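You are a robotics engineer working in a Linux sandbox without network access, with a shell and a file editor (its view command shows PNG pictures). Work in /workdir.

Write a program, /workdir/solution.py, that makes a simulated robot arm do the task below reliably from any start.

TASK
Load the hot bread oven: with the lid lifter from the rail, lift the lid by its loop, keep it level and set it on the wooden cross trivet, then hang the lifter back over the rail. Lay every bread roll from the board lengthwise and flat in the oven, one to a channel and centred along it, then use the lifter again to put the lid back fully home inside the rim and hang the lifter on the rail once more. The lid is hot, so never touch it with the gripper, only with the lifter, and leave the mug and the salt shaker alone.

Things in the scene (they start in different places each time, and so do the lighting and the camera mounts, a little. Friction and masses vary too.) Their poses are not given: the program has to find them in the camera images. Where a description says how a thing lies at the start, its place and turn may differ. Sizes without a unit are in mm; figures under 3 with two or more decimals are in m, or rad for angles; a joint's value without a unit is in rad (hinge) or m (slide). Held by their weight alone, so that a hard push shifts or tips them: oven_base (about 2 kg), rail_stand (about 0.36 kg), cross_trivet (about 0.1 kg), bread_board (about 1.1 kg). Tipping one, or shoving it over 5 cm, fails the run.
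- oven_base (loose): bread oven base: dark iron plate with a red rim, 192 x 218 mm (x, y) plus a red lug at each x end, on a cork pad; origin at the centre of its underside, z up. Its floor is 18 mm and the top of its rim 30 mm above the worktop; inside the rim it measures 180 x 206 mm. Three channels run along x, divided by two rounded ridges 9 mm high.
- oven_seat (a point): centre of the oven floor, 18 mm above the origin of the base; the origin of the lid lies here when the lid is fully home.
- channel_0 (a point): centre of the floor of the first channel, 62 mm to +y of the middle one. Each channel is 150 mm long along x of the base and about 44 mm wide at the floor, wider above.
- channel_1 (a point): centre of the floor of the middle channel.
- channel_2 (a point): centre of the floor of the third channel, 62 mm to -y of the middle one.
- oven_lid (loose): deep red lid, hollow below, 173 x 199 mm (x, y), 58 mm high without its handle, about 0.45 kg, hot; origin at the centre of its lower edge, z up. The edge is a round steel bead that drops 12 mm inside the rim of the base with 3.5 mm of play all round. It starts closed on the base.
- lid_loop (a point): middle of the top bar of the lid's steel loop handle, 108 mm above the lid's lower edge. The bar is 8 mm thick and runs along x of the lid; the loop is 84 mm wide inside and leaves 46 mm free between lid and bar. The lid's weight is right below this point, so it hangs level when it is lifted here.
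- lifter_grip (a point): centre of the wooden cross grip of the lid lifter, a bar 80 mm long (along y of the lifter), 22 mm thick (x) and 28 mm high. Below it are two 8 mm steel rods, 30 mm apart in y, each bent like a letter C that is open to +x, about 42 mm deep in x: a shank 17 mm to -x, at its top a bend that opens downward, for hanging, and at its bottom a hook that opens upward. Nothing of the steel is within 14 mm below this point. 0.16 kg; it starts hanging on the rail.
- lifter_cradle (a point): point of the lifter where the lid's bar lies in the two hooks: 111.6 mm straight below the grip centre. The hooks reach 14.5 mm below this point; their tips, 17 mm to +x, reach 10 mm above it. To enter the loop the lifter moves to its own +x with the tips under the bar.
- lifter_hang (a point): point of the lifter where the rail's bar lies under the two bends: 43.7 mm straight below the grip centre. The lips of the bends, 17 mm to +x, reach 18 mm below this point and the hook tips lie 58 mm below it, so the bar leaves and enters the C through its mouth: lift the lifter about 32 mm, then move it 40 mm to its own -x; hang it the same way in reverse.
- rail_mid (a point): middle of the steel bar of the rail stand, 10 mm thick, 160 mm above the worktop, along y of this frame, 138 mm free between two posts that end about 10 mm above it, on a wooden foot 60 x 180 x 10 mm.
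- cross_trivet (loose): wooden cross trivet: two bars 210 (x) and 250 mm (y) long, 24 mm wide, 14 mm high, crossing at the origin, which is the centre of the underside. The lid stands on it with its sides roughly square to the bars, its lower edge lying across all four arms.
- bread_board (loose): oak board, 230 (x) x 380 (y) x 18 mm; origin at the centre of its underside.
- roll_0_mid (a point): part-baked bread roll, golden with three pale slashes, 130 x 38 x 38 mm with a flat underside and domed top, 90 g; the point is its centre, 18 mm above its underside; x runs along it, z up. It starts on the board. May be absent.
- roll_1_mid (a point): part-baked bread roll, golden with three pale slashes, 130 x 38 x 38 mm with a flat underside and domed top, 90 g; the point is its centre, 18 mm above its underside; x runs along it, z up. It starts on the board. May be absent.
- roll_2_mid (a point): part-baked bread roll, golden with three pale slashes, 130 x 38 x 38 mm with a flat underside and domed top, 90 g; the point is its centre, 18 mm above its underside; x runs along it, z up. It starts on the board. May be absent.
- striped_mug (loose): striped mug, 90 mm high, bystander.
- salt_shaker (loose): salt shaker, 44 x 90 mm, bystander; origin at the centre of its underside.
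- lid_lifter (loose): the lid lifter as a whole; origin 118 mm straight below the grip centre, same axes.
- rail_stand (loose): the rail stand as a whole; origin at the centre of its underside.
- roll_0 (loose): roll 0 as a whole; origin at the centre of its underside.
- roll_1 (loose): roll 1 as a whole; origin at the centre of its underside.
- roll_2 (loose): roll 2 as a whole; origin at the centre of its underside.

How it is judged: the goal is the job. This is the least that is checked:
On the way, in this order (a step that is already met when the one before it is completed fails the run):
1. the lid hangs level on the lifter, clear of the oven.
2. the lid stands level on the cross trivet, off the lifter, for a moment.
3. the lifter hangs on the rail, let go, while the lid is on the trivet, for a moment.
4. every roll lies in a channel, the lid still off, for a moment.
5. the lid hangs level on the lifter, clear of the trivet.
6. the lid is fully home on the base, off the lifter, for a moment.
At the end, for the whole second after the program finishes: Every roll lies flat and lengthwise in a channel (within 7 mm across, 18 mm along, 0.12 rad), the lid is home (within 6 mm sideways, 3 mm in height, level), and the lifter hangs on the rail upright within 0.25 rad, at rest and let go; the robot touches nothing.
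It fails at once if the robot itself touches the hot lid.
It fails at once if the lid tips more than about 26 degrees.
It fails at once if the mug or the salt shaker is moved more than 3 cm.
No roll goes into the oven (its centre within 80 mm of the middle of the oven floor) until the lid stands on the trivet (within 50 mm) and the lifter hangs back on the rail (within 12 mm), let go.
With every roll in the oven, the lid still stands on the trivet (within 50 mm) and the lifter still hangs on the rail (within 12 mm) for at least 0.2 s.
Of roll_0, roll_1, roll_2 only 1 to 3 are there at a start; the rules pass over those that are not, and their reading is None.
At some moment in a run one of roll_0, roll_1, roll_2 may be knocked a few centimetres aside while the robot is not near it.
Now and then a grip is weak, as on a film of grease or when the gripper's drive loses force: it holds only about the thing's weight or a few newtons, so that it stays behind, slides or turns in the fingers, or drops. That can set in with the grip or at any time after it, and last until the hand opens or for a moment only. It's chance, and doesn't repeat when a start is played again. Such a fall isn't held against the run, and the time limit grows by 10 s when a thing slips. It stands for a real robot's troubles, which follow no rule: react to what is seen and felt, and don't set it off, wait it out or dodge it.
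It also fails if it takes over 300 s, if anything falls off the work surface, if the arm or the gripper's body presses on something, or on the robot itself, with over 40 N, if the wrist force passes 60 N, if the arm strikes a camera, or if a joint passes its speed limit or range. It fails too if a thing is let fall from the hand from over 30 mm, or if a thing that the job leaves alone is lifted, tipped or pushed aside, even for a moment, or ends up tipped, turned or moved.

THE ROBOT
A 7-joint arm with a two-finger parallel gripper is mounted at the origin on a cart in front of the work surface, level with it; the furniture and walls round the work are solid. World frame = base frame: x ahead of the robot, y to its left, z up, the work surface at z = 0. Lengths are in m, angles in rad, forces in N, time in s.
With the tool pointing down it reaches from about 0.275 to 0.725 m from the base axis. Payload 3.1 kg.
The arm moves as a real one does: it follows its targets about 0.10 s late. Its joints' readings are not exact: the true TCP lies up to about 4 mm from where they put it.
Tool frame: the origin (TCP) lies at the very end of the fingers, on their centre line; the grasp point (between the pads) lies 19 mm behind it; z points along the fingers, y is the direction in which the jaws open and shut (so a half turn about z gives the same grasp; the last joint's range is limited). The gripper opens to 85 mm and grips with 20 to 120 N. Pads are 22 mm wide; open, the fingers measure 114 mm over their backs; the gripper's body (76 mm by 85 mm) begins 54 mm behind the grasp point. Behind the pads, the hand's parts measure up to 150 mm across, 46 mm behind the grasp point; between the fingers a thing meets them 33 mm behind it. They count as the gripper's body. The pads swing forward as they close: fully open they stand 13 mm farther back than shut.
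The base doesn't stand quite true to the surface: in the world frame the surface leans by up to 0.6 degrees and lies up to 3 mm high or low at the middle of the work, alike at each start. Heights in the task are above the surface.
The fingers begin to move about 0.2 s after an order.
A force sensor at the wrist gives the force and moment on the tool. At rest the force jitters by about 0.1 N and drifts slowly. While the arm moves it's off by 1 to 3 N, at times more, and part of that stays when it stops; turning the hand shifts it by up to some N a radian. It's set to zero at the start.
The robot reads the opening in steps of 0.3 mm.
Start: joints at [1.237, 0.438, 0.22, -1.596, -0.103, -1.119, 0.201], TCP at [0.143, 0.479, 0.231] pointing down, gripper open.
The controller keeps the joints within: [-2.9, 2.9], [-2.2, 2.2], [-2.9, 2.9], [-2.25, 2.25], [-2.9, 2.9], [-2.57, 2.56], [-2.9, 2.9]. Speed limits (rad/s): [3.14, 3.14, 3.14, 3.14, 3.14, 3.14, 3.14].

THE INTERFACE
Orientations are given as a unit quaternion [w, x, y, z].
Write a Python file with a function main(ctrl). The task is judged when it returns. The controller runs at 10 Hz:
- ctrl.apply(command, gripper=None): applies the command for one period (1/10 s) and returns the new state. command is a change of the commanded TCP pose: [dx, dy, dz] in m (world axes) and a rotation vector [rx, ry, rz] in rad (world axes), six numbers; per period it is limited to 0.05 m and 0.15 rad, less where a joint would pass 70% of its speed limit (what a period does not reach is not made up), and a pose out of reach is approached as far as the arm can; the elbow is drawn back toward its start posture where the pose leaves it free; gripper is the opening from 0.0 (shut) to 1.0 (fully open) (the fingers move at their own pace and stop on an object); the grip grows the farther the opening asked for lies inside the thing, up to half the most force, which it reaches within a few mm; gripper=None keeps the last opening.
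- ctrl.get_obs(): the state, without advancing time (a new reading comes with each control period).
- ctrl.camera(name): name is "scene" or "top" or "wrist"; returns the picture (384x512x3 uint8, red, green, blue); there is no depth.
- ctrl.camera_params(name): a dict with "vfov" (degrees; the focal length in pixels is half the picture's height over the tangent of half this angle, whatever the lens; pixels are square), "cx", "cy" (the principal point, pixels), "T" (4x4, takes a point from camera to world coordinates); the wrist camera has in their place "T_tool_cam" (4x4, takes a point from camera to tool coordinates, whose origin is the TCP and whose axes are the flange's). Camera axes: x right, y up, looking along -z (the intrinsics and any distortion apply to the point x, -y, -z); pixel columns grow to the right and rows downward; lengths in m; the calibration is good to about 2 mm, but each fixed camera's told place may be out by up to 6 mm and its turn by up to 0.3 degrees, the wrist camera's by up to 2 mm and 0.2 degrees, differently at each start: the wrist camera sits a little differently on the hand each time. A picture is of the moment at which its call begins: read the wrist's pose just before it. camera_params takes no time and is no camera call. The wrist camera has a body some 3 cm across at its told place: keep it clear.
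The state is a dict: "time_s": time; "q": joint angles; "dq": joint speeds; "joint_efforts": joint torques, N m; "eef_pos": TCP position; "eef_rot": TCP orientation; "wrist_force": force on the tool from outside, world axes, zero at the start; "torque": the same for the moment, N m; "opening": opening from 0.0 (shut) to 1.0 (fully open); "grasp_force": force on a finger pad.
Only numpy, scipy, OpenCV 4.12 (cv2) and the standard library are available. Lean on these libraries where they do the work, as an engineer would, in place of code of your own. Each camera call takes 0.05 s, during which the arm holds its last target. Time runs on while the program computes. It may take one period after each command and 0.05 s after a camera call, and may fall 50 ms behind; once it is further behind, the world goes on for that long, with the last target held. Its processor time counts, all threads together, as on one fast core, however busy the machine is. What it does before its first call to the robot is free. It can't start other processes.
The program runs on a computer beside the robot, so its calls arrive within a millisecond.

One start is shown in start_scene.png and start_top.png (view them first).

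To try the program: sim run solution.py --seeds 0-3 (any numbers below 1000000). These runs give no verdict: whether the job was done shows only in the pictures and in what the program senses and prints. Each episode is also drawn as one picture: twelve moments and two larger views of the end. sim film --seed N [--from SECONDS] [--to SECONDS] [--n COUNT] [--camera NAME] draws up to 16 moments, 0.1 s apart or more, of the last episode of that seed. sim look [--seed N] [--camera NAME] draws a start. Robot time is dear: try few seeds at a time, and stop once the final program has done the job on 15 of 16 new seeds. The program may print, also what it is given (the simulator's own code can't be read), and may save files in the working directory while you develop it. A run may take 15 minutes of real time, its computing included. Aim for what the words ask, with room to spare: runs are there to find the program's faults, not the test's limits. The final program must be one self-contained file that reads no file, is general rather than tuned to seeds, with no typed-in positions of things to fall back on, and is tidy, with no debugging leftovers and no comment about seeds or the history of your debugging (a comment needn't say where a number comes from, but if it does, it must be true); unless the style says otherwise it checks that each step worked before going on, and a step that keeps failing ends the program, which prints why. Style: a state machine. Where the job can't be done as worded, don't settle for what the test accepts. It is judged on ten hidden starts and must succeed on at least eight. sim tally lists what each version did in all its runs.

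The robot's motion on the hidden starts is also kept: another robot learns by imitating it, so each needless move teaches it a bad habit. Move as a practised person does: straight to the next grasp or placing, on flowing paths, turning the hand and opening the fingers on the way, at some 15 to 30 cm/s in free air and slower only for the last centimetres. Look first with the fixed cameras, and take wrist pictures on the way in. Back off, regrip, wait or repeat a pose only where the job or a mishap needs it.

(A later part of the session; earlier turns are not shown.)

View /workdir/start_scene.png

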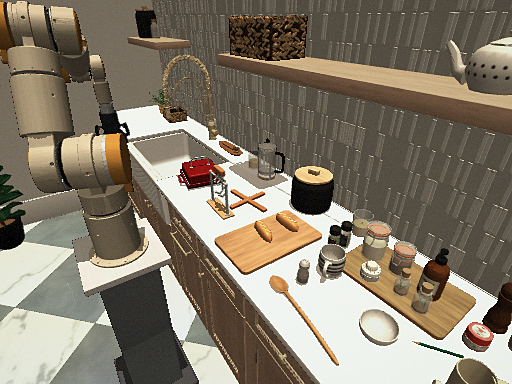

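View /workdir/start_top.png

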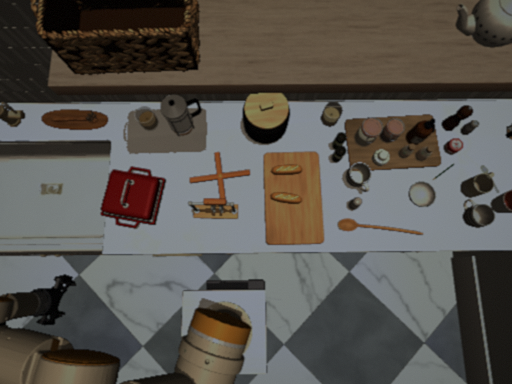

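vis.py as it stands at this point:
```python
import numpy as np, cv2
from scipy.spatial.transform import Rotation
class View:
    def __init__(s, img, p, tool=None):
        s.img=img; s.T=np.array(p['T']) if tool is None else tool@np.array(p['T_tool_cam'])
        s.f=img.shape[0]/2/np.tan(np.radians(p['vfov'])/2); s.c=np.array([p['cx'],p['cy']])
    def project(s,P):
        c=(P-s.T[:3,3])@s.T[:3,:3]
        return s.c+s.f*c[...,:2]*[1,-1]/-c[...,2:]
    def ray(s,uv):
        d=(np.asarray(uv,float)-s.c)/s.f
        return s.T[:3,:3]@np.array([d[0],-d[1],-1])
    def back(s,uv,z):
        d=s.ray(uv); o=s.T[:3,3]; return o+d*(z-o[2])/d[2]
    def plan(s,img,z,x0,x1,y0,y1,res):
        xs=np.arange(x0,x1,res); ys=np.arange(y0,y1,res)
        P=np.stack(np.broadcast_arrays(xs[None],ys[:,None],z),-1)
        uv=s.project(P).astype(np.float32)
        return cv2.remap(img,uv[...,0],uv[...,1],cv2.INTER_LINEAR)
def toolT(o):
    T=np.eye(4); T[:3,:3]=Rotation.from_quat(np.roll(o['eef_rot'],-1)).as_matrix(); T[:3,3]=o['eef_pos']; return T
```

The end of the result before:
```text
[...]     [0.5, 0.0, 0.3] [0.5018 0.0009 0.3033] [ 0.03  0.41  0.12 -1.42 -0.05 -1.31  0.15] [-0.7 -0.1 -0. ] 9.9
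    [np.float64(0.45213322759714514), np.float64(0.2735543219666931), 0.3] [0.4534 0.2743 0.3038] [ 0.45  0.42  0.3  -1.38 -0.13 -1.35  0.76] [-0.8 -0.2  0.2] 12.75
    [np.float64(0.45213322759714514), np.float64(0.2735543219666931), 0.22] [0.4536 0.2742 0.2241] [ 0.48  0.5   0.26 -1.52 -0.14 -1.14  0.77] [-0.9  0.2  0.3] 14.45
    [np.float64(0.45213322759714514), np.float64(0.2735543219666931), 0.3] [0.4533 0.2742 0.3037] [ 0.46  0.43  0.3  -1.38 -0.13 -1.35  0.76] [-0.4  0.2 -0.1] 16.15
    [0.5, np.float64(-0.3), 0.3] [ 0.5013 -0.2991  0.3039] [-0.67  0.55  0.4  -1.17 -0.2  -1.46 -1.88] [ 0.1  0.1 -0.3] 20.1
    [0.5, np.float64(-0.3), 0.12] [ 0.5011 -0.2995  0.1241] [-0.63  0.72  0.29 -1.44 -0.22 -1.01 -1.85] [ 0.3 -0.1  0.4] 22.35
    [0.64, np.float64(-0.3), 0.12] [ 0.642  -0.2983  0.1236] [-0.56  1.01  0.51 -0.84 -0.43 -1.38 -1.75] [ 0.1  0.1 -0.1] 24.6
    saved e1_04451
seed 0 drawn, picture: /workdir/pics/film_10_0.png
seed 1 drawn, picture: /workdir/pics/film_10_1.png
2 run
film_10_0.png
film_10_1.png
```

```bash
cd /workdir; cat > sheet.py <<'E'
import pickle,sys,cv2,numpy as np
d=pickle.load(open(f'd/{sys.argv[1]}.pkl','rb'))
P=[p for p in d['pics'] if p[0]==(sys.argv[3] if len(sys.argv)>3 else 'wrist')]
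idx=eval(sys.argv[2]) if len(sys.argv)>2 else range(len(P))
ims=[]
for i in idx:
    if i>=len(P): break
    im=P[i][2][...,::-1].copy(); cv2.putText(im,f"{i} t={P[i][1]['time_s']:.1f} {P[i][1]['eef_pos'].round(3)}",(5,15),0,.5,(0,160,0),2); ims.append(im)
n=4 if len(ims)>9 else 3
while len(ims)%n: ims.append(ims[0]*0)
cv2.imwrite('d/a.png',np.vstack([np.hstack(ims[i:i+n]) for i in range(0,len(ims),n)])); print(len(P))
E
python3 sheet.py e1_06963 "[2,3,4,6,9,12,15,19,25,28,31,35,39,43,45,47]"
```

View /workdir/d/a.png

View /workdir/pics/film_10_0.png

```text
48
```

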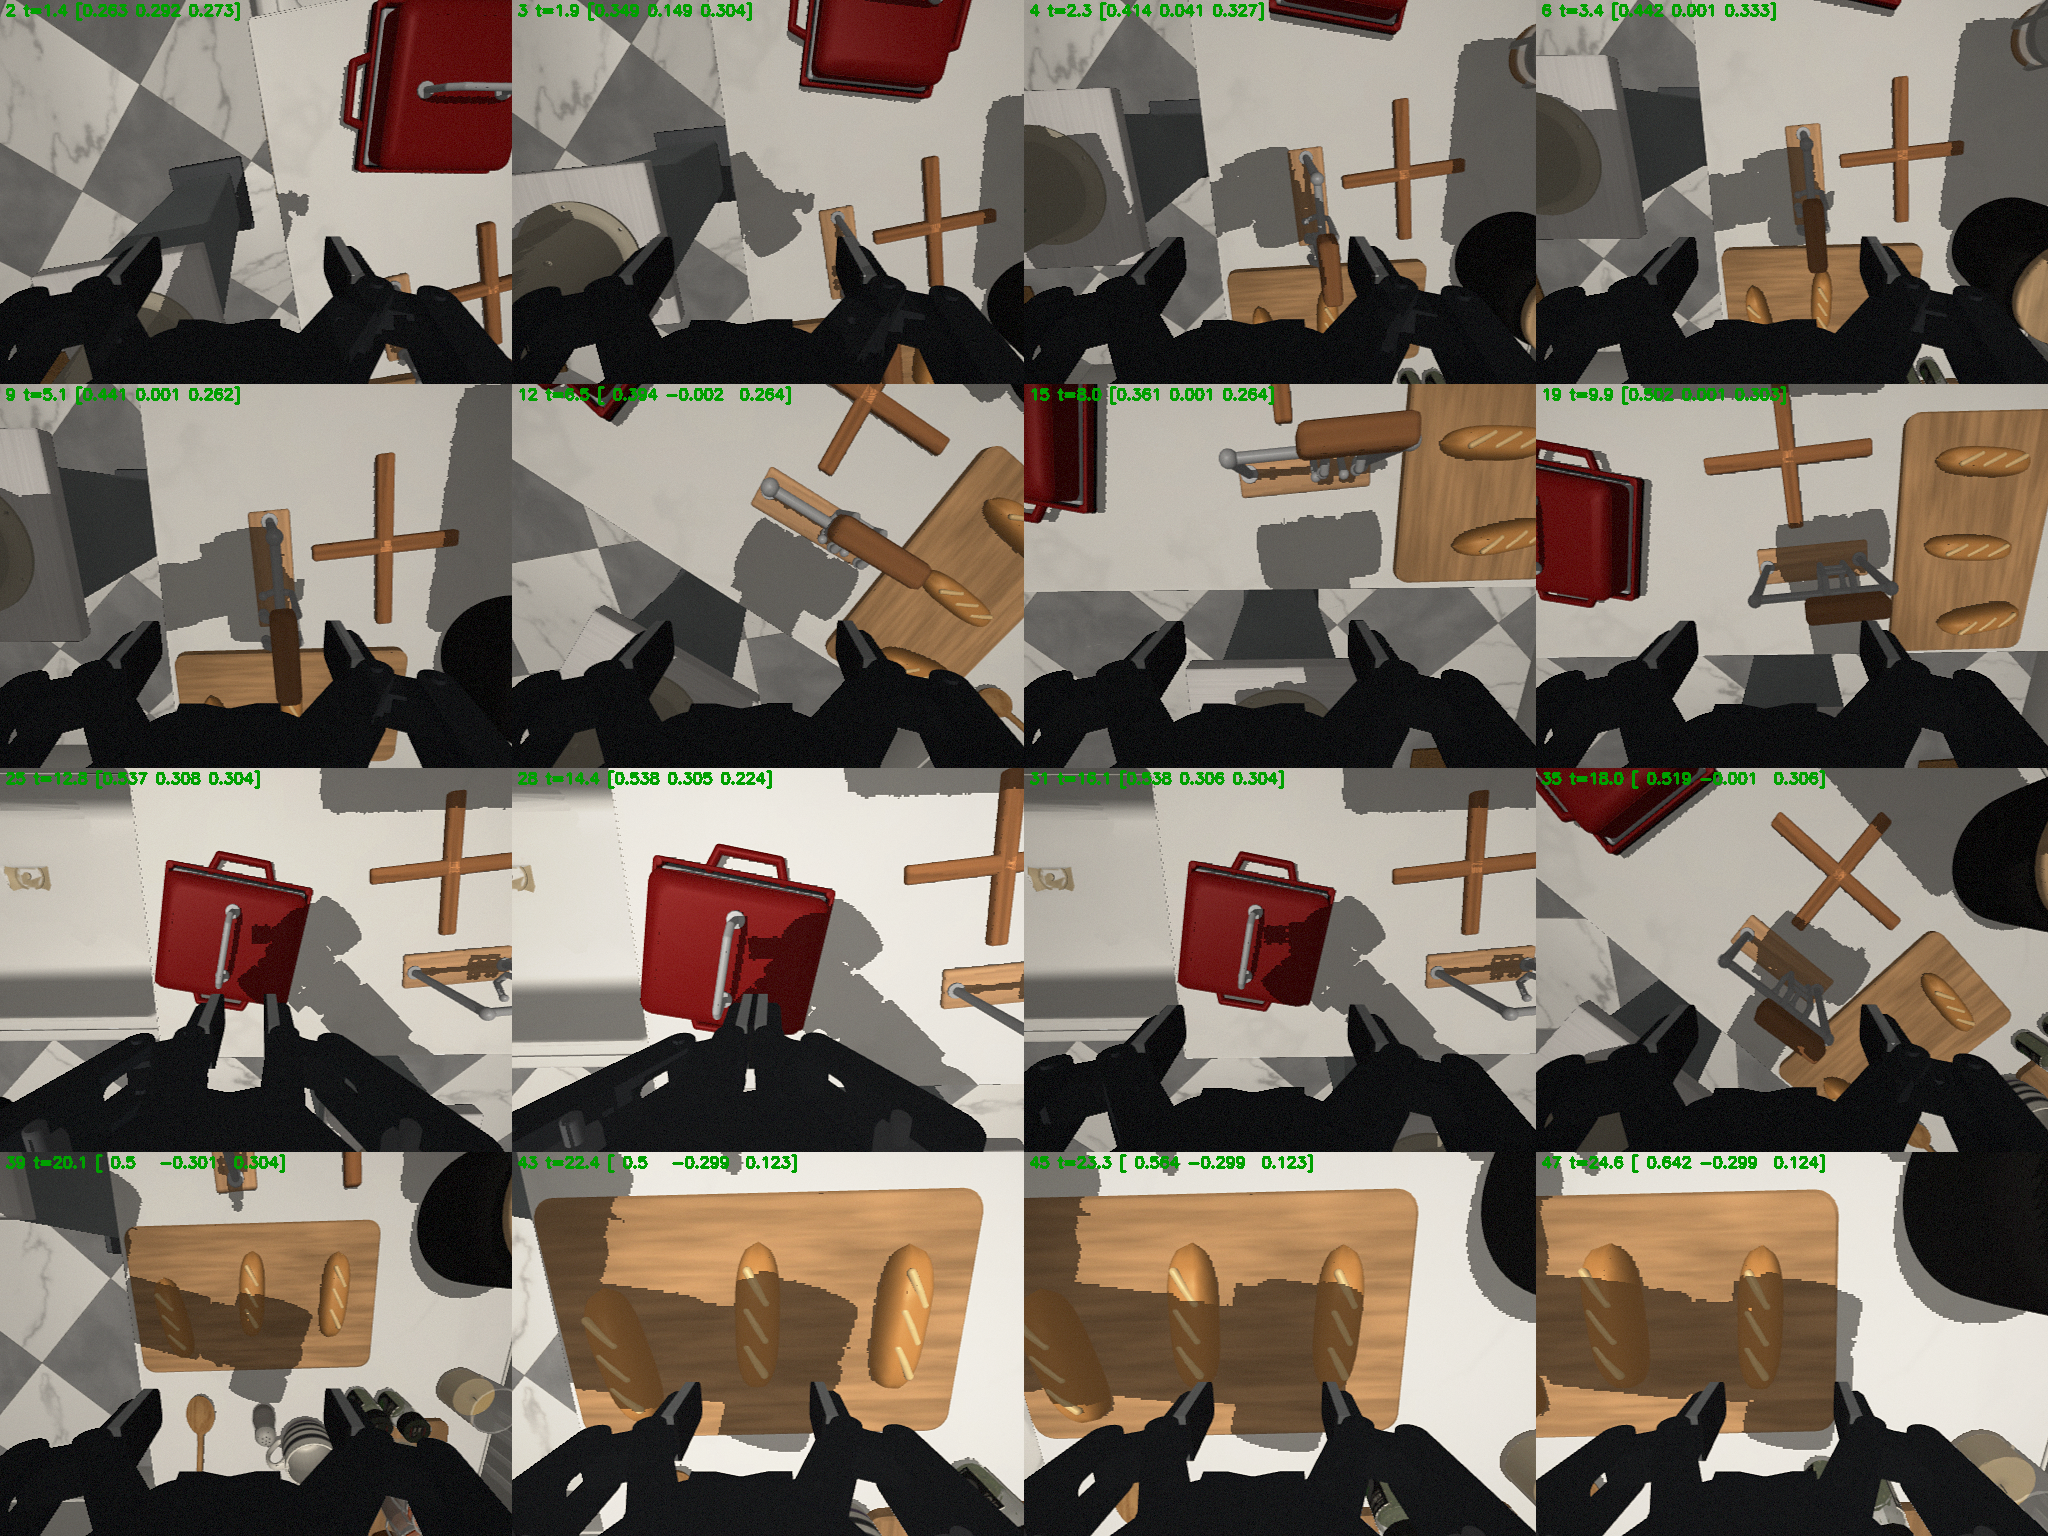

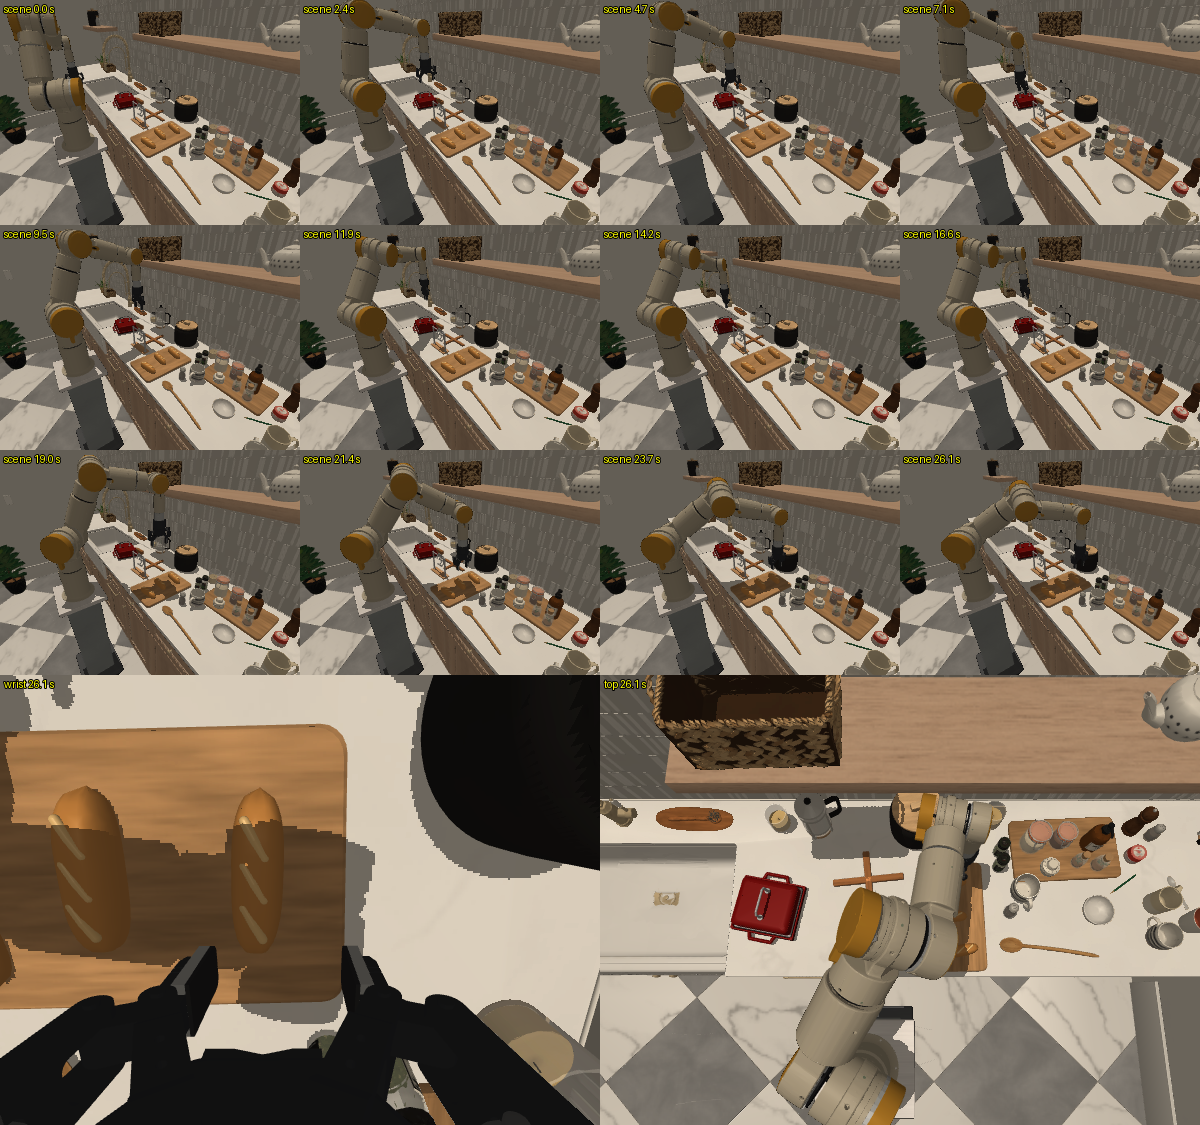

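```bash
cd /workdir; cat > v4.py <<'E'
import pickle
from vis import *
from scipy.optimize import least_squares
np.set_printoptions(precision=4,suppress=True,linewidth=170)
d=pickle.load(open('d/e1_06963.pkl','rb'))
L=d['log']
Q=np.array([l[2]['q'] for l in L]);P=np.array([l[2]['eef_pos'] for l in L])
def fk(q,a,sg):
    R=Rotation.identity(len(q));p=np.zeros((len(q),3));pts=[]
    for i,ax in enumerate('zyzyzyz'):
        R=R*Rotation.from_euler(ax,sg[i]*q[:,i])
        if i%2==0: p=p+R.apply([a[4+i//2],0,a[i//2]]);pts.append(p)
    return pts
r=least_squares(lambda a:(fk(Q,a,[1,1,1,-1,1,-1,1])[-1]-P).ravel(),[.3,.4,.4,.3,0,0,0,0]);print(r.x,np.abs(r.fun).max())
p0=d['pics'][0][1]['eef_pos']; C=p0+np.cumsum([l[0][:3] for l in L],0)
for i in list(range(0,45))+list(range(95,125)): o=L[i][2];print(round(o['time_s'],2),C[i],(P[i]-C[i])*1000,o['wrist_force'].round(1),Rotation.from_matrix(toolT(o)[:3,:3]).as_euler('xyz'),round(o['opening'],3))
W=[p for p in d['pics'] if p[0]=='wrist']
out=[]
for i in (9,15,28,43):
    im=cv2.GaussianBlur(W[i][2].astype(np.float32),(0,0),.8)+3
    r,g,b=cv2.split(im); out.append(np.hstack([W[i][2][...,::-1]]+[np.repeat(np.clip(x,0,255)[...,None],3,2) for x in (np.log(r/g)*250,np.log(g/b)*230)]))
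cv2.imwrite('d/a.png',np.vstack(out).astype(np.uint8))
cv2.imwrite('d/b.png',np.vstack([cv2.resize(W[15][2][10:130,170:420,::-1],None,fx=5,fy=5,interpolation=cv2.INTER_CUBIC),cv2.resize(cv2.convertScaleAbs(W[19][2][140:260,150:400,::-1],alpha=1.6),None,fx=5,fy=5,interpolation=cv2.INTER_CUBIC)]))
E
python3 v4.py
```

View /workdir/d/a.png

View /workdir/d/b.png

```text
[ 2.0818  0.5133  0.2783  2.1374  0.0766 -0.0286  0.0643  0.025 ] 0.0686344234961511
0.2 [0.1418 0.478  0.2275] [-0.0291  0.2288 -0.0502] [-0.1 -0.1 -0.1] [-3.14    0.0077  1.2812] 1.001
0.3 [0.143  0.4762 0.2279] [-1.3358  2.15   -0.4536] [-0.2 -0.  -0.1] [-3.1398  0.0077  1.2822] 1.001
0.4 [0.1459 0.4715 0.2289] [-3.5992  6.9724  0.7031] [-0.9  1.2  0.2] [-3.1402  0.0035  1.2885] 1.001
0.5 [0.1511 0.4631 0.2307] [-4.7158  9.8386  1.7228] [-0.3  0.7  0.1] [3.1414 0.0011 1.2918] 1.001
0.65 [0.1589 0.4506 0.2334] [-5.2558 11.1479  1.7706] [-0.9  1.9 -0.1] [3.141  0.     1.2949] 1.001
0.75 [0.1695 0.4337 0.237 ] [-8.7725 16.4666  0.5893] [-1.5  0.3  0.5] [-3.141  -0.0005  1.3037] 1.001
0.85 [0.1827 0.4125 0.2416] [-10.7285  19.8976  -0.0327] [-0.2 -0.2 -0. ] [ 3.1415 -0.0006  1.3137] 1.001
0.95 [0.1985 0.3872 0.247 ] [-12.8369  23.6027  -0.4904] [-1.  -0.2 -0.7] [ 3.1412 -0.0014  1.3269] 1.001
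1.1 [0.2165 0.3583 0.2532] [-12.8791  24.4082  -0.0177] [-2.2  3.3 -0.9] [ 3.1404 -0.0037  1.3438] 1.001
1.2 [0.2364 0.3265 0.26  ] [-16.4045  31.7684  -1.5269] [ 0.4  1.7 -0.6] [ 3.1407 -0.0068  1.3634] 1.001
1.3 [0.2576 0.2925 0.2673] [-16.3086  33.5935  -1.559 ] [-1.4 -0.1 -0.3] [ 3.1382 -0.0099  1.3799] 1.001
1.4 [0.2796 0.2571 0.2749] [-16.8255  34.5612  -1.4849] [-0.3  1.6 -0.6] [ 3.137  -0.0106  1.3998] 1.001
1.55 [0.302  0.2212 0.2826] [-15.137   31.0972  -0.928 ] [-2.5  5.5  0.2] [ 3.1359 -0.0112  1.4231] 1.001
1.65 [0.3241 0.1859 0.2902] [-19.8163  33.1579  -3.8619] [-0.5  1.1  0.6] [ 3.1405 -0.0055  1.4463] 1.001
1.75 [0.3453 0.1518 0.2974] [-18.2742  31.147   -2.9211] [ 0.2  0.4 -1.1] [ 3.138  -0.0069  1.4623] 1.001
1.85 [0.3651 0.12   0.3043] [-16.4565  29.3936   0.0839] [ 0.8 -0.5  0.1] [ 3.1322 -0.0114  1.4808] 1.001
2.0 [0.3832 0.0911 0.3105] [-13.0661  23.537    1.2122] [-2.   3.2 -0.1] [ 3.1315 -0.0114  1.5013] 1.001
2.1 [0.3989 0.0658 0.3159] [-14.0085  24.4254   0.7833] [-0.5 -0.2  0.4] [ 3.133  -0.0105  1.5197] 1.001
2.2 [0.4122 0.0446 0.3204] [-10.8881  19.7815   1.8952] [-0.8 -1.   0.2] [ 3.131  -0.0095  1.5303] 1.001
2.3 [0.4227 0.0277 0.3241] [-8.7975 13.672   2.722 ] [ 0.  -0.4  0.7] [ 3.131  -0.0081  1.5375] 1.001
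2.45 [0.4305 0.0152 0.3267] [-5.6749  8.2289  3.6495] [-1.   1.8 -0.3] [ 3.1319 -0.0087  1.5485] 1.001
2.55 [0.4357 0.0068 0.3285] [-4.8885  7.3633  3.8238] [-0.1 -0.7 -0.3] [ 3.133  -0.0098  1.5566] 1.001
2.65 [0.4386 0.0022 0.3295] [-2.5377  4.7145  4.5548] [ 0.3 -0.7  0.1] [ 3.133  -0.0119  1.56  ] 1.001
2.75 [0.4398 0.0003 0.3299] [-0.5815  2.5211  4.4306] [ 0.   0.  -0.3] [ 3.1356 -0.0107  1.5648] 1.001
2.9 [ 0.44 -0.    0.33] [0.6332 1.3541 4.0344] [-0.1 -0.1 -0.2] [ 3.1383 -0.0094  1.569 ] 1.001
3.0 [ 0.44 -0.    0.33] [1.4626 1.3491 3.8782] [-0.3 -0.5 -0.1] [ 3.1388 -0.0086  1.5717] 1.001
3.1 [ 0.44 -0.    0.33] [2.5587 1.5709 3.6596] [0.1 0.5 0. ] [ 3.1388 -0.0084  1.5729] 1.001
3.2 [ 0.44 -0.    0.33] [2.837  1.372  2.9512] [-0.2 -0.2 -0.2] [ 3.1404 -0.008   1.5721] 1.001
3.3 [ 0.44 -0.    0.33] [1.9281 1.0927 2.7241] [-0.2  0.  -0.2] [-3.1414 -0.0078  1.5713] 1.001
3.4 [ 0.44 -0.    0.33] [1.5931 0.8942 3.3316] [-0.3 -0.1  0.1] [ 3.1408 -0.0077  1.5708] 1.001
3.6 [ 0.44   -0.      0.3294] [1.1975 0.7051 4.3534] [-0.5  0.2 -0.1] [ 3.1403 -0.0077  1.5702] 1.001
3.7 [ 0.44   -0.      0.3259] [0.0795 0.6271 6.8502] [-0.3 -0.   0.5] [-3.1399 -0.0071  1.5705] 1.001
3.8 [ 0.44   -0.      0.3186] [ 0.506   0.766  10.3799] [ 0.3 -0.2  0.5] [ 3.1415 -0.0075  1.5706] 1.001
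3.9 [ 0.44   -0.      0.3078] [ 1.0195  0.7302 14.9002] [-0.  -0.4 -0.2] [ 3.1368 -0.008   1.5704] 1.001
4.05 [ 0.44  -0.     0.295] [ 0.7007  0.7065 15.7298] [-0.3 -0.1  0.9] [ 3.1371 -0.008   1.5702] 1.001
4.15 [ 0.44   -0.      0.2822] [ 1.9901  0.8321 16.8325] [ 0.  -0.3 -0.2] [ 3.1354 -0.008   1.5704] 1.001
4.25 [ 0.44   -0.      0.2714] [ 0.9647  0.8503 14.4615] [-0.1 -0.4  0.1] [ 3.1386 -0.0079  1.5704] 1.001
4.35 [ 0.44   -0.      0.2641] [ 0.7109  0.8066 11.2259] [-0.2 -0.5 -0.8] [ 3.1396 -0.0077  1.5704] 1.001
4.5 [ 0.44   -0.      0.2606] [0.7772 0.7816 6.7912] [-0.1  0.  -0. ] [ 3.1405 -0.0077  1.5703] 1.001
4.6 [ 0.44 -0.    0.26] [1.6373 0.8063 5.2454] [ 0.1  0.3 -0.2] [ 3.1384 -0.0077  1.5704] 1.001
4.7 [ 0.44 -0.    0.26] [1.2636 0.8354 4.1461] [-0.5  0.1  0.2] [ 3.1396 -0.0077  1.5704] 1.001
4.8 [ 0.44 -0.    0.26] [1.2953 0.7916 3.528 ] [-0.1  0.1 -0.1] [ 3.1406 -0.0076  1.5703] 1.001
4.9 [ 0.44 -0.    0.26] [1.1617 0.7658 2.9437] [-0.1  0.1 -0. ] [-3.1414 -0.0075  1.5703] 1.001
5.0 [ 0.44 -0.    0.26] [0.9676 0.7493 2.3777] [-0.2  0.   0.1] [-3.14   -0.0074  1.5702] 1.001
5.1 [ 0.44 -0.    0.26] [0.8059 0.7578 1.9098] [-0.2 -0.  -0.3] [-3.139  -0.0074  1.5702] 1.001
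11.0 [0.5148 0.124  0.3   ] [ -2.7637 -21.2968   5.7923] [ 0.5 -2.6 -0.4] [ 3.1398 -0.0098 -0.0017] 0.261
11.1 [0.5182 0.1524 0.3   ] [ -2.9954 -27.4806   6.003 ] [ 0.7 -2.2 -0.4] [ 3.1375 -0.0097 -0.0053] 0.261
11.2 [0.5216 0.1808 0.3   ] [ -2.8404 -25.9788   5.9192] [-0.3  0.3 -0.7] [ 3.1391 -0.0098 -0.002 ] 0.261
11.3 [0.5249 0.2081 0.3   ] [ -2.8097 -24.6762   5.7601] [ 0.1 -1.4  0.5] [ 3.1391 -0.0095 -0.0006] 0.261
11.45 [0.5279 0.2332 0.3   ] [ -2.6301 -18.8592   5.0849] [ 0.1 -1.9 -0.9] [ 3.1401 -0.0083  0.0007] 0.261
11.55 [0.5305 0.2551 0.3   ] [ -1.8193 -22.1723   5.528 ] [ 0.5 -0.9 -0.4] [ 3.1368 -0.0091 -0.0035] 0.261
11.65 [0.5327 0.2733 0.3   ] [ -1.5845 -16.5704   5.2367] [ 1.1 -0.2  0.9] [ 3.1394 -0.0088 -0.    ] 0.261
11.75 [0.5343 0.2872 0.3   ] [ -1.3236 -12.4835   4.7595] [ 0.9 -1.2  0.1] [ 3.1392 -0.0081  0.0008] 0.261
11.9 [0.5355 0.2967 0.3   ] [-0.7307 -6.7859  4.2494] [ 0.8 -0.8 -0.3] [ 3.1397 -0.0075  0.0006] 0.261
12.0 [0.5361 0.3022 0.3   ] [ 0.6326 -6.2921  4.6636] [ 1.  -1.2 -0.3] [ 3.1381 -0.0087 -0.0021] 0.261
12.1 [0.5364 0.3045 0.3   ] [ 0.8545 -1.4608  4.0943] [ 0.6 -0.2 -0.3] [ 3.1403 -0.008  -0.0001] 0.261
12.2 [0.5364 0.3048 0.3   ] [0.98   0.172  3.6597] [ 0.8 -0.6  0.1] [ 3.1396 -0.0073 -0.0002] 0.261
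12.35 [0.5364 0.3048 0.3   ] [1.1186 0.4676 3.9134] [ 0.8 -0.6 -0. ] [ 3.1393 -0.0078 -0.0007] 0.261
12.45 [0.5364 0.3048 0.3   ] [1.0205 0.9973 3.8542] [ 0.4 -0.8  0.1] [ 3.1396 -0.0077 -0.0001] 0.261
12.55 [0.5364 0.3048 0.3   ] [0.8957 1.6693 3.8851] [ 0.7 -0.6  0.3] [ 3.14   -0.0079  0.0008] 0.261
12.65 [0.5364 0.3048 0.3   ] [0.8413 2.1478 3.8975] [ 0.9 -0.6  0.1] [ 3.1402 -0.008   0.0014] 0.261
12.75 [0.5364 0.3048 0.3   ] [0.7503 2.6608 3.895 ] [ 0.5 -0.8  0.2] [ 3.1405 -0.0081  0.0021] 0.261
12.95 [0.5364 0.3048 0.2993] [0.8933 2.7666 4.5943] [ 0.5 -0.8  0. ] [ 3.1409 -0.0081  0.0018] 0.261
13.05 [0.5364 0.3048 0.2954] [0.6192 1.1418 7.7008] [ 0.8 -1.2  0.7] [ 3.1389 -0.0063  0.0002] 0.261
13.15 [0.5364 0.3048 0.287 ] [ 0.6617  2.004  11.871 ] [ 1.3 -0.8  0.2] [ 3.1403 -0.0075  0.002 ] 0.105
13.25 [0.5364 0.3048 0.2746] [ 1.5875  1.9007 16.584 ] [0.4 0.  1. ] [ 3.1406 -0.0115  0.0024] 0.0
13.4 [0.5364 0.3048 0.26  ] [ 2.0047 -1.1785 15.7903] [ 0.3 -0.7  0.6] [ 3.1367 -0.0088 -0.0012] 0.0
13.5 [0.5364 0.3048 0.2454] [ 3.7583 -1.2825 18.286 ] [ 0.6 -0.2  0.2] [ 3.1398 -0.0118 -0.0037] 0.0
13.6 [0.5364 0.3048 0.233 ] [ 3.5466 -3.2775 15.4232] [ 0.5 -0.8 -0.9] [ 3.1375 -0.0091 -0.0056] 0.0
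13.7 [0.5364 0.3048 0.2246] [ 3.0875 -3.2156 11.4822] [ 0.7 -0.8 -0.6] [ 3.1372 -0.0077 -0.0052] 0.0
13.85 [0.5364 0.3048 0.2207] [ 2.0349 -1.5502  6.6253] [ 0.2 -0.7  0. ] [ 3.1381 -0.0067 -0.0033] 0.0
13.95 [0.5364 0.3048 0.22  ] [2.2967 0.0552 5.4747] [ 0.  -0.4  0.1] [ 3.1401 -0.0092 -0.0018] 0.0
14.05 [0.5364 0.3048 0.22  ] [1.6842 0.2671 4.2914] [ 0.4 -0.4 -0. ] [ 3.1394 -0.0084 -0.0009] 0.0
14.15 [0.5364 0.3048 0.22  ] [1.6795 0.5848 4.2943] [ 0.5 -0.3  0.2] [ 3.1397 -0.0087 -0.0007] 0.0
14.25 [0.5364 0.3048 0.22  ] [1.536  0.7452 4.2198] [ 0.5 -0.6  0.2] [ 3.1401 -0.0084 -0.0009] 0.0
```

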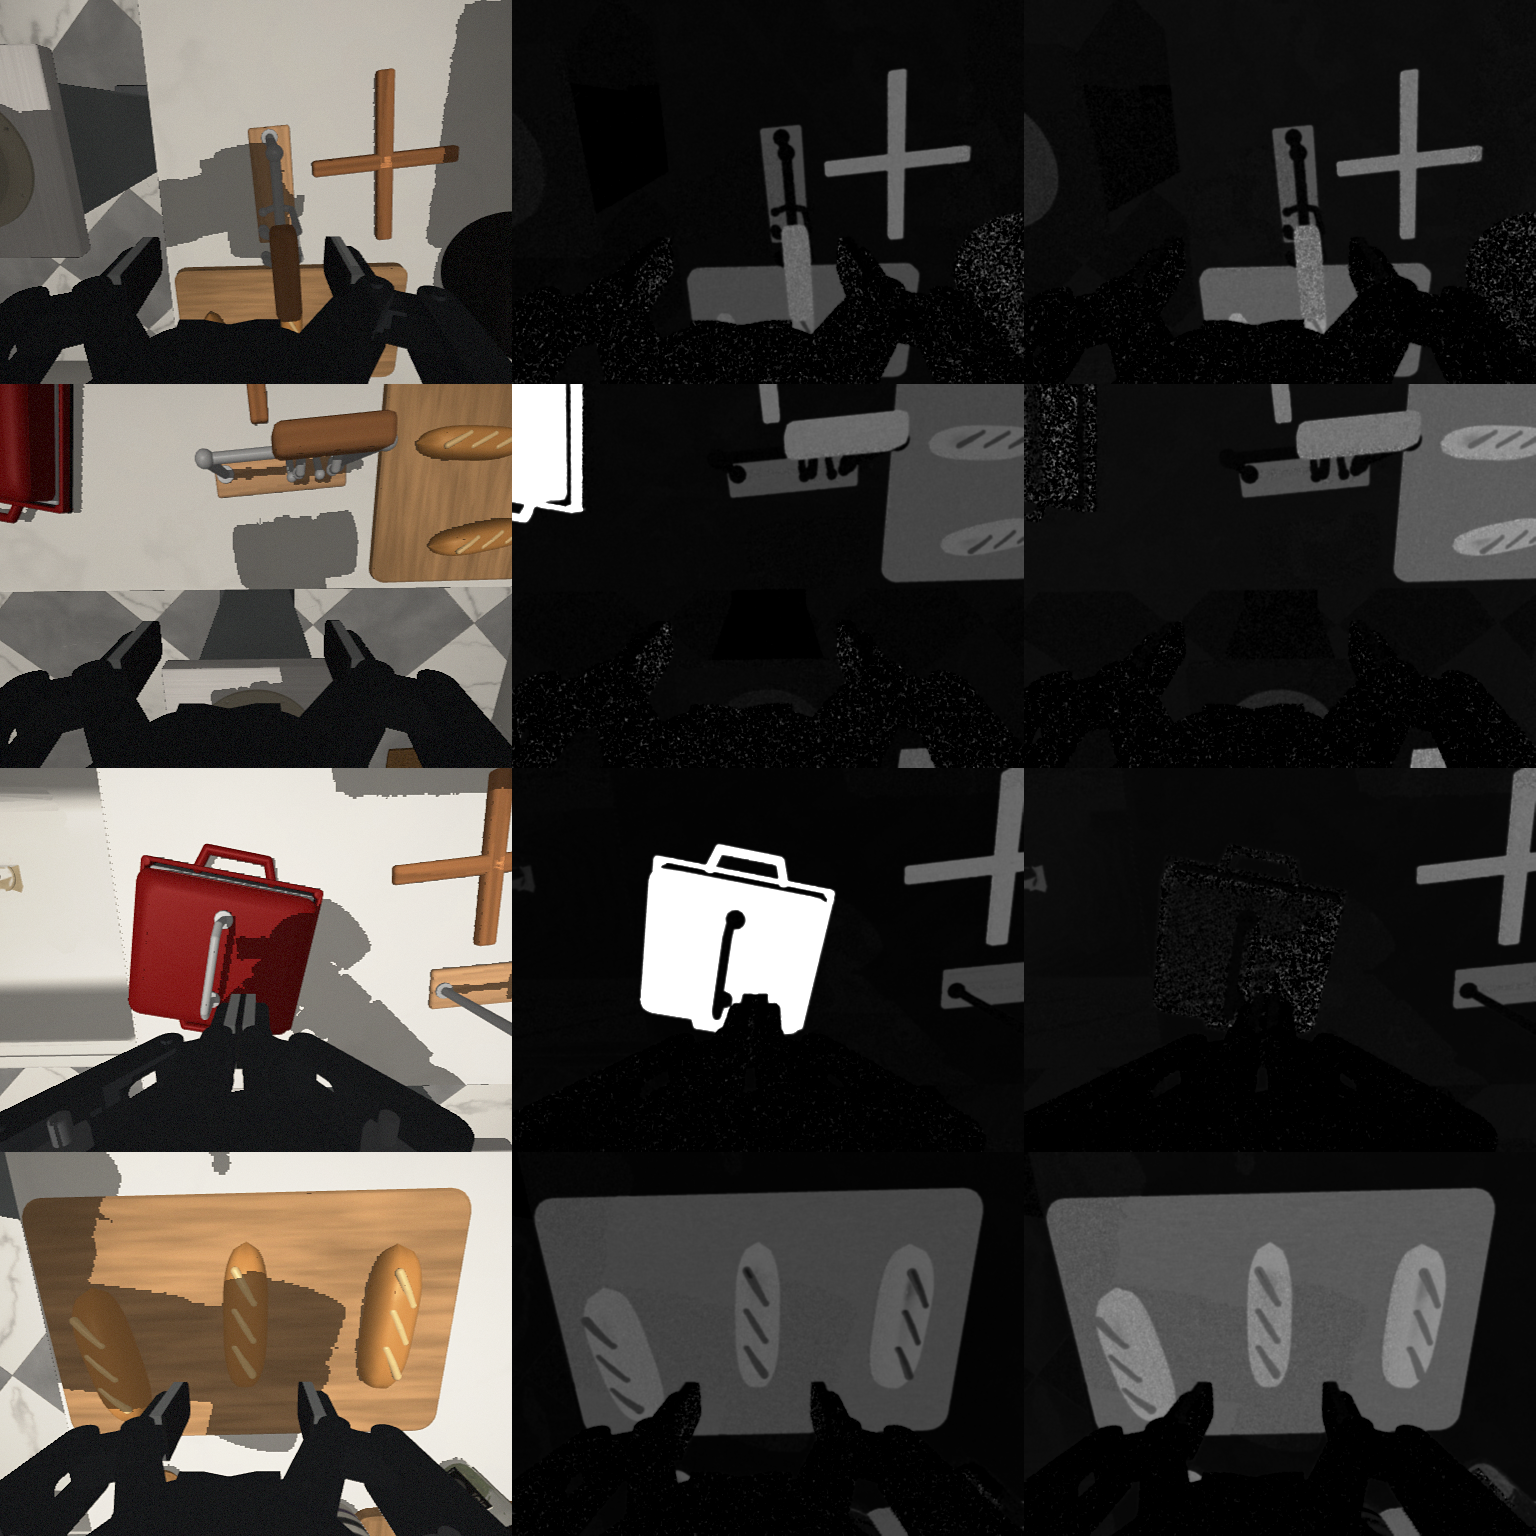

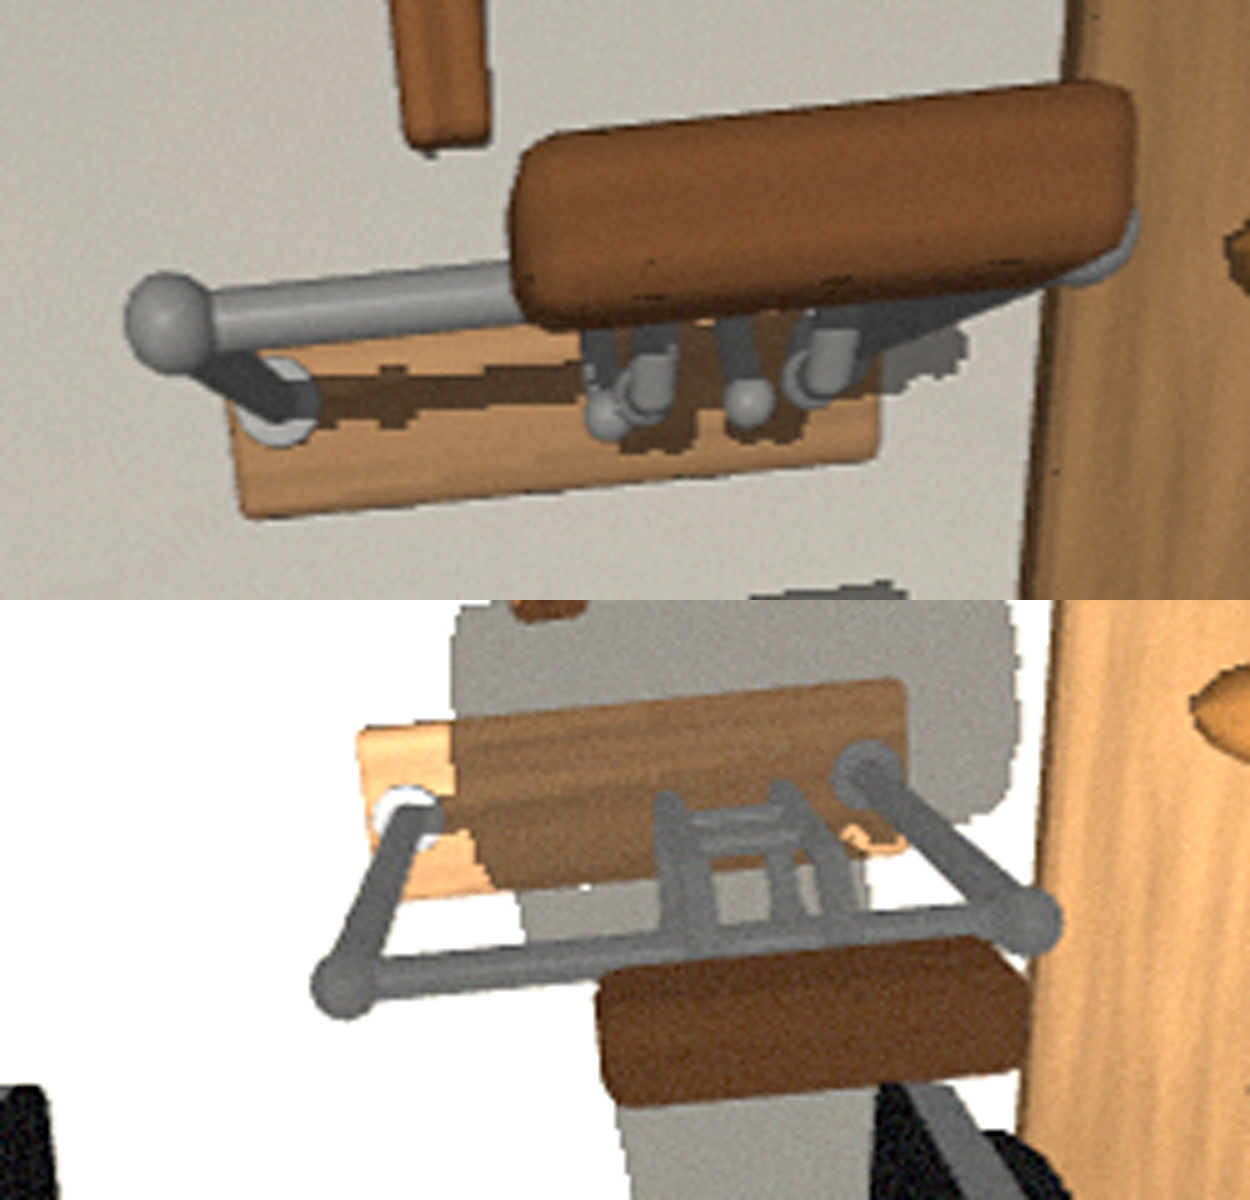

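```bash
cd /workdir; cat > v5.py <<'E'
import pickle,itertools
from vis import *
from scipy.optimize import least_squares
np.set_printoptions(precision=4,suppress=True,linewidth=170)
d=pickle.load(open('d/e1_06963.pkl','rb'))
L=d['log']
Q=np.array([l[2]['q'] for l in L]);P=np.array([l[2]['eef_pos'] for l in L]);RR=Rotation.from_quat([np.roll(l[2]['eef_rot'],-1) for l in L])
best=[]
for sg in itertools.product([1,-1],repeat=3):
    s=[1,1,sg[0],-1,sg[1],-1,sg[2]]
    R=Rotation.identity(len(Q));Rs=[]
    for i,ax in enumerate('zyzyzyz'):
        R=R*Rotation.from_euler(ax,s[i]*Q[:,i]);Rs.append(R.as_matrix())
    e=(R.inv()*RR).as_matrix().std(0).max()
    if e<.01:
        A=np.concatenate(Rs,2).reshape(-1,21); x=np.linalg.lstsq(A,P.ravel(),rcond=1e-5)[0];print(s,e,x.reshape(7,3),np.abs(A@x-P.ravel()).max())
S=[p for p in d['pics'] if p[0]=='scene']
out=[]
for i in (4,10):
    n,o,im,p=S[i]; v=View(im,p); im=cv2.resize(im[...,::-1],None,fx=3,fy=3,interpolation=cv2.INTER_CUBIC)
    for h in np.arange(0,.55,.05):
        u=v.project(o['eef_pos']+[0,0,h])*3+1; cv2.circle(im,tuple(int(a) for a in u),3,(0,255,0),-1)
    for y in np.arange(-.6,.5,.02):
      for z in (.58,.54):
        u=v.project(np.array([.698,y,z]))*3+1; cv2.circle(im,tuple(int(a) for a in u),2,(0,0,255),-1)
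    out.append(im[:800,400:1300])
cv2.imwrite('d/a.png',np.hstack(out))
E
python3 v5.py
```

View /workdir/d/a.png

```text
[1, 1, 1, -1, 1, -1, 1] 3.0113937492152798e-15 [[-0.      0.0597  0.366 ]
 [ 0.      0.0597  0.2083]
 [-0.     -0.0497  0.2083]
 [-0.     -0.0497  0.1634]
 [-0.     -0.037   0.1634]
 [-0.     -0.037   0.1801]
 [-0.      0.      0.1801]] 1.4432899320127035e-15
```

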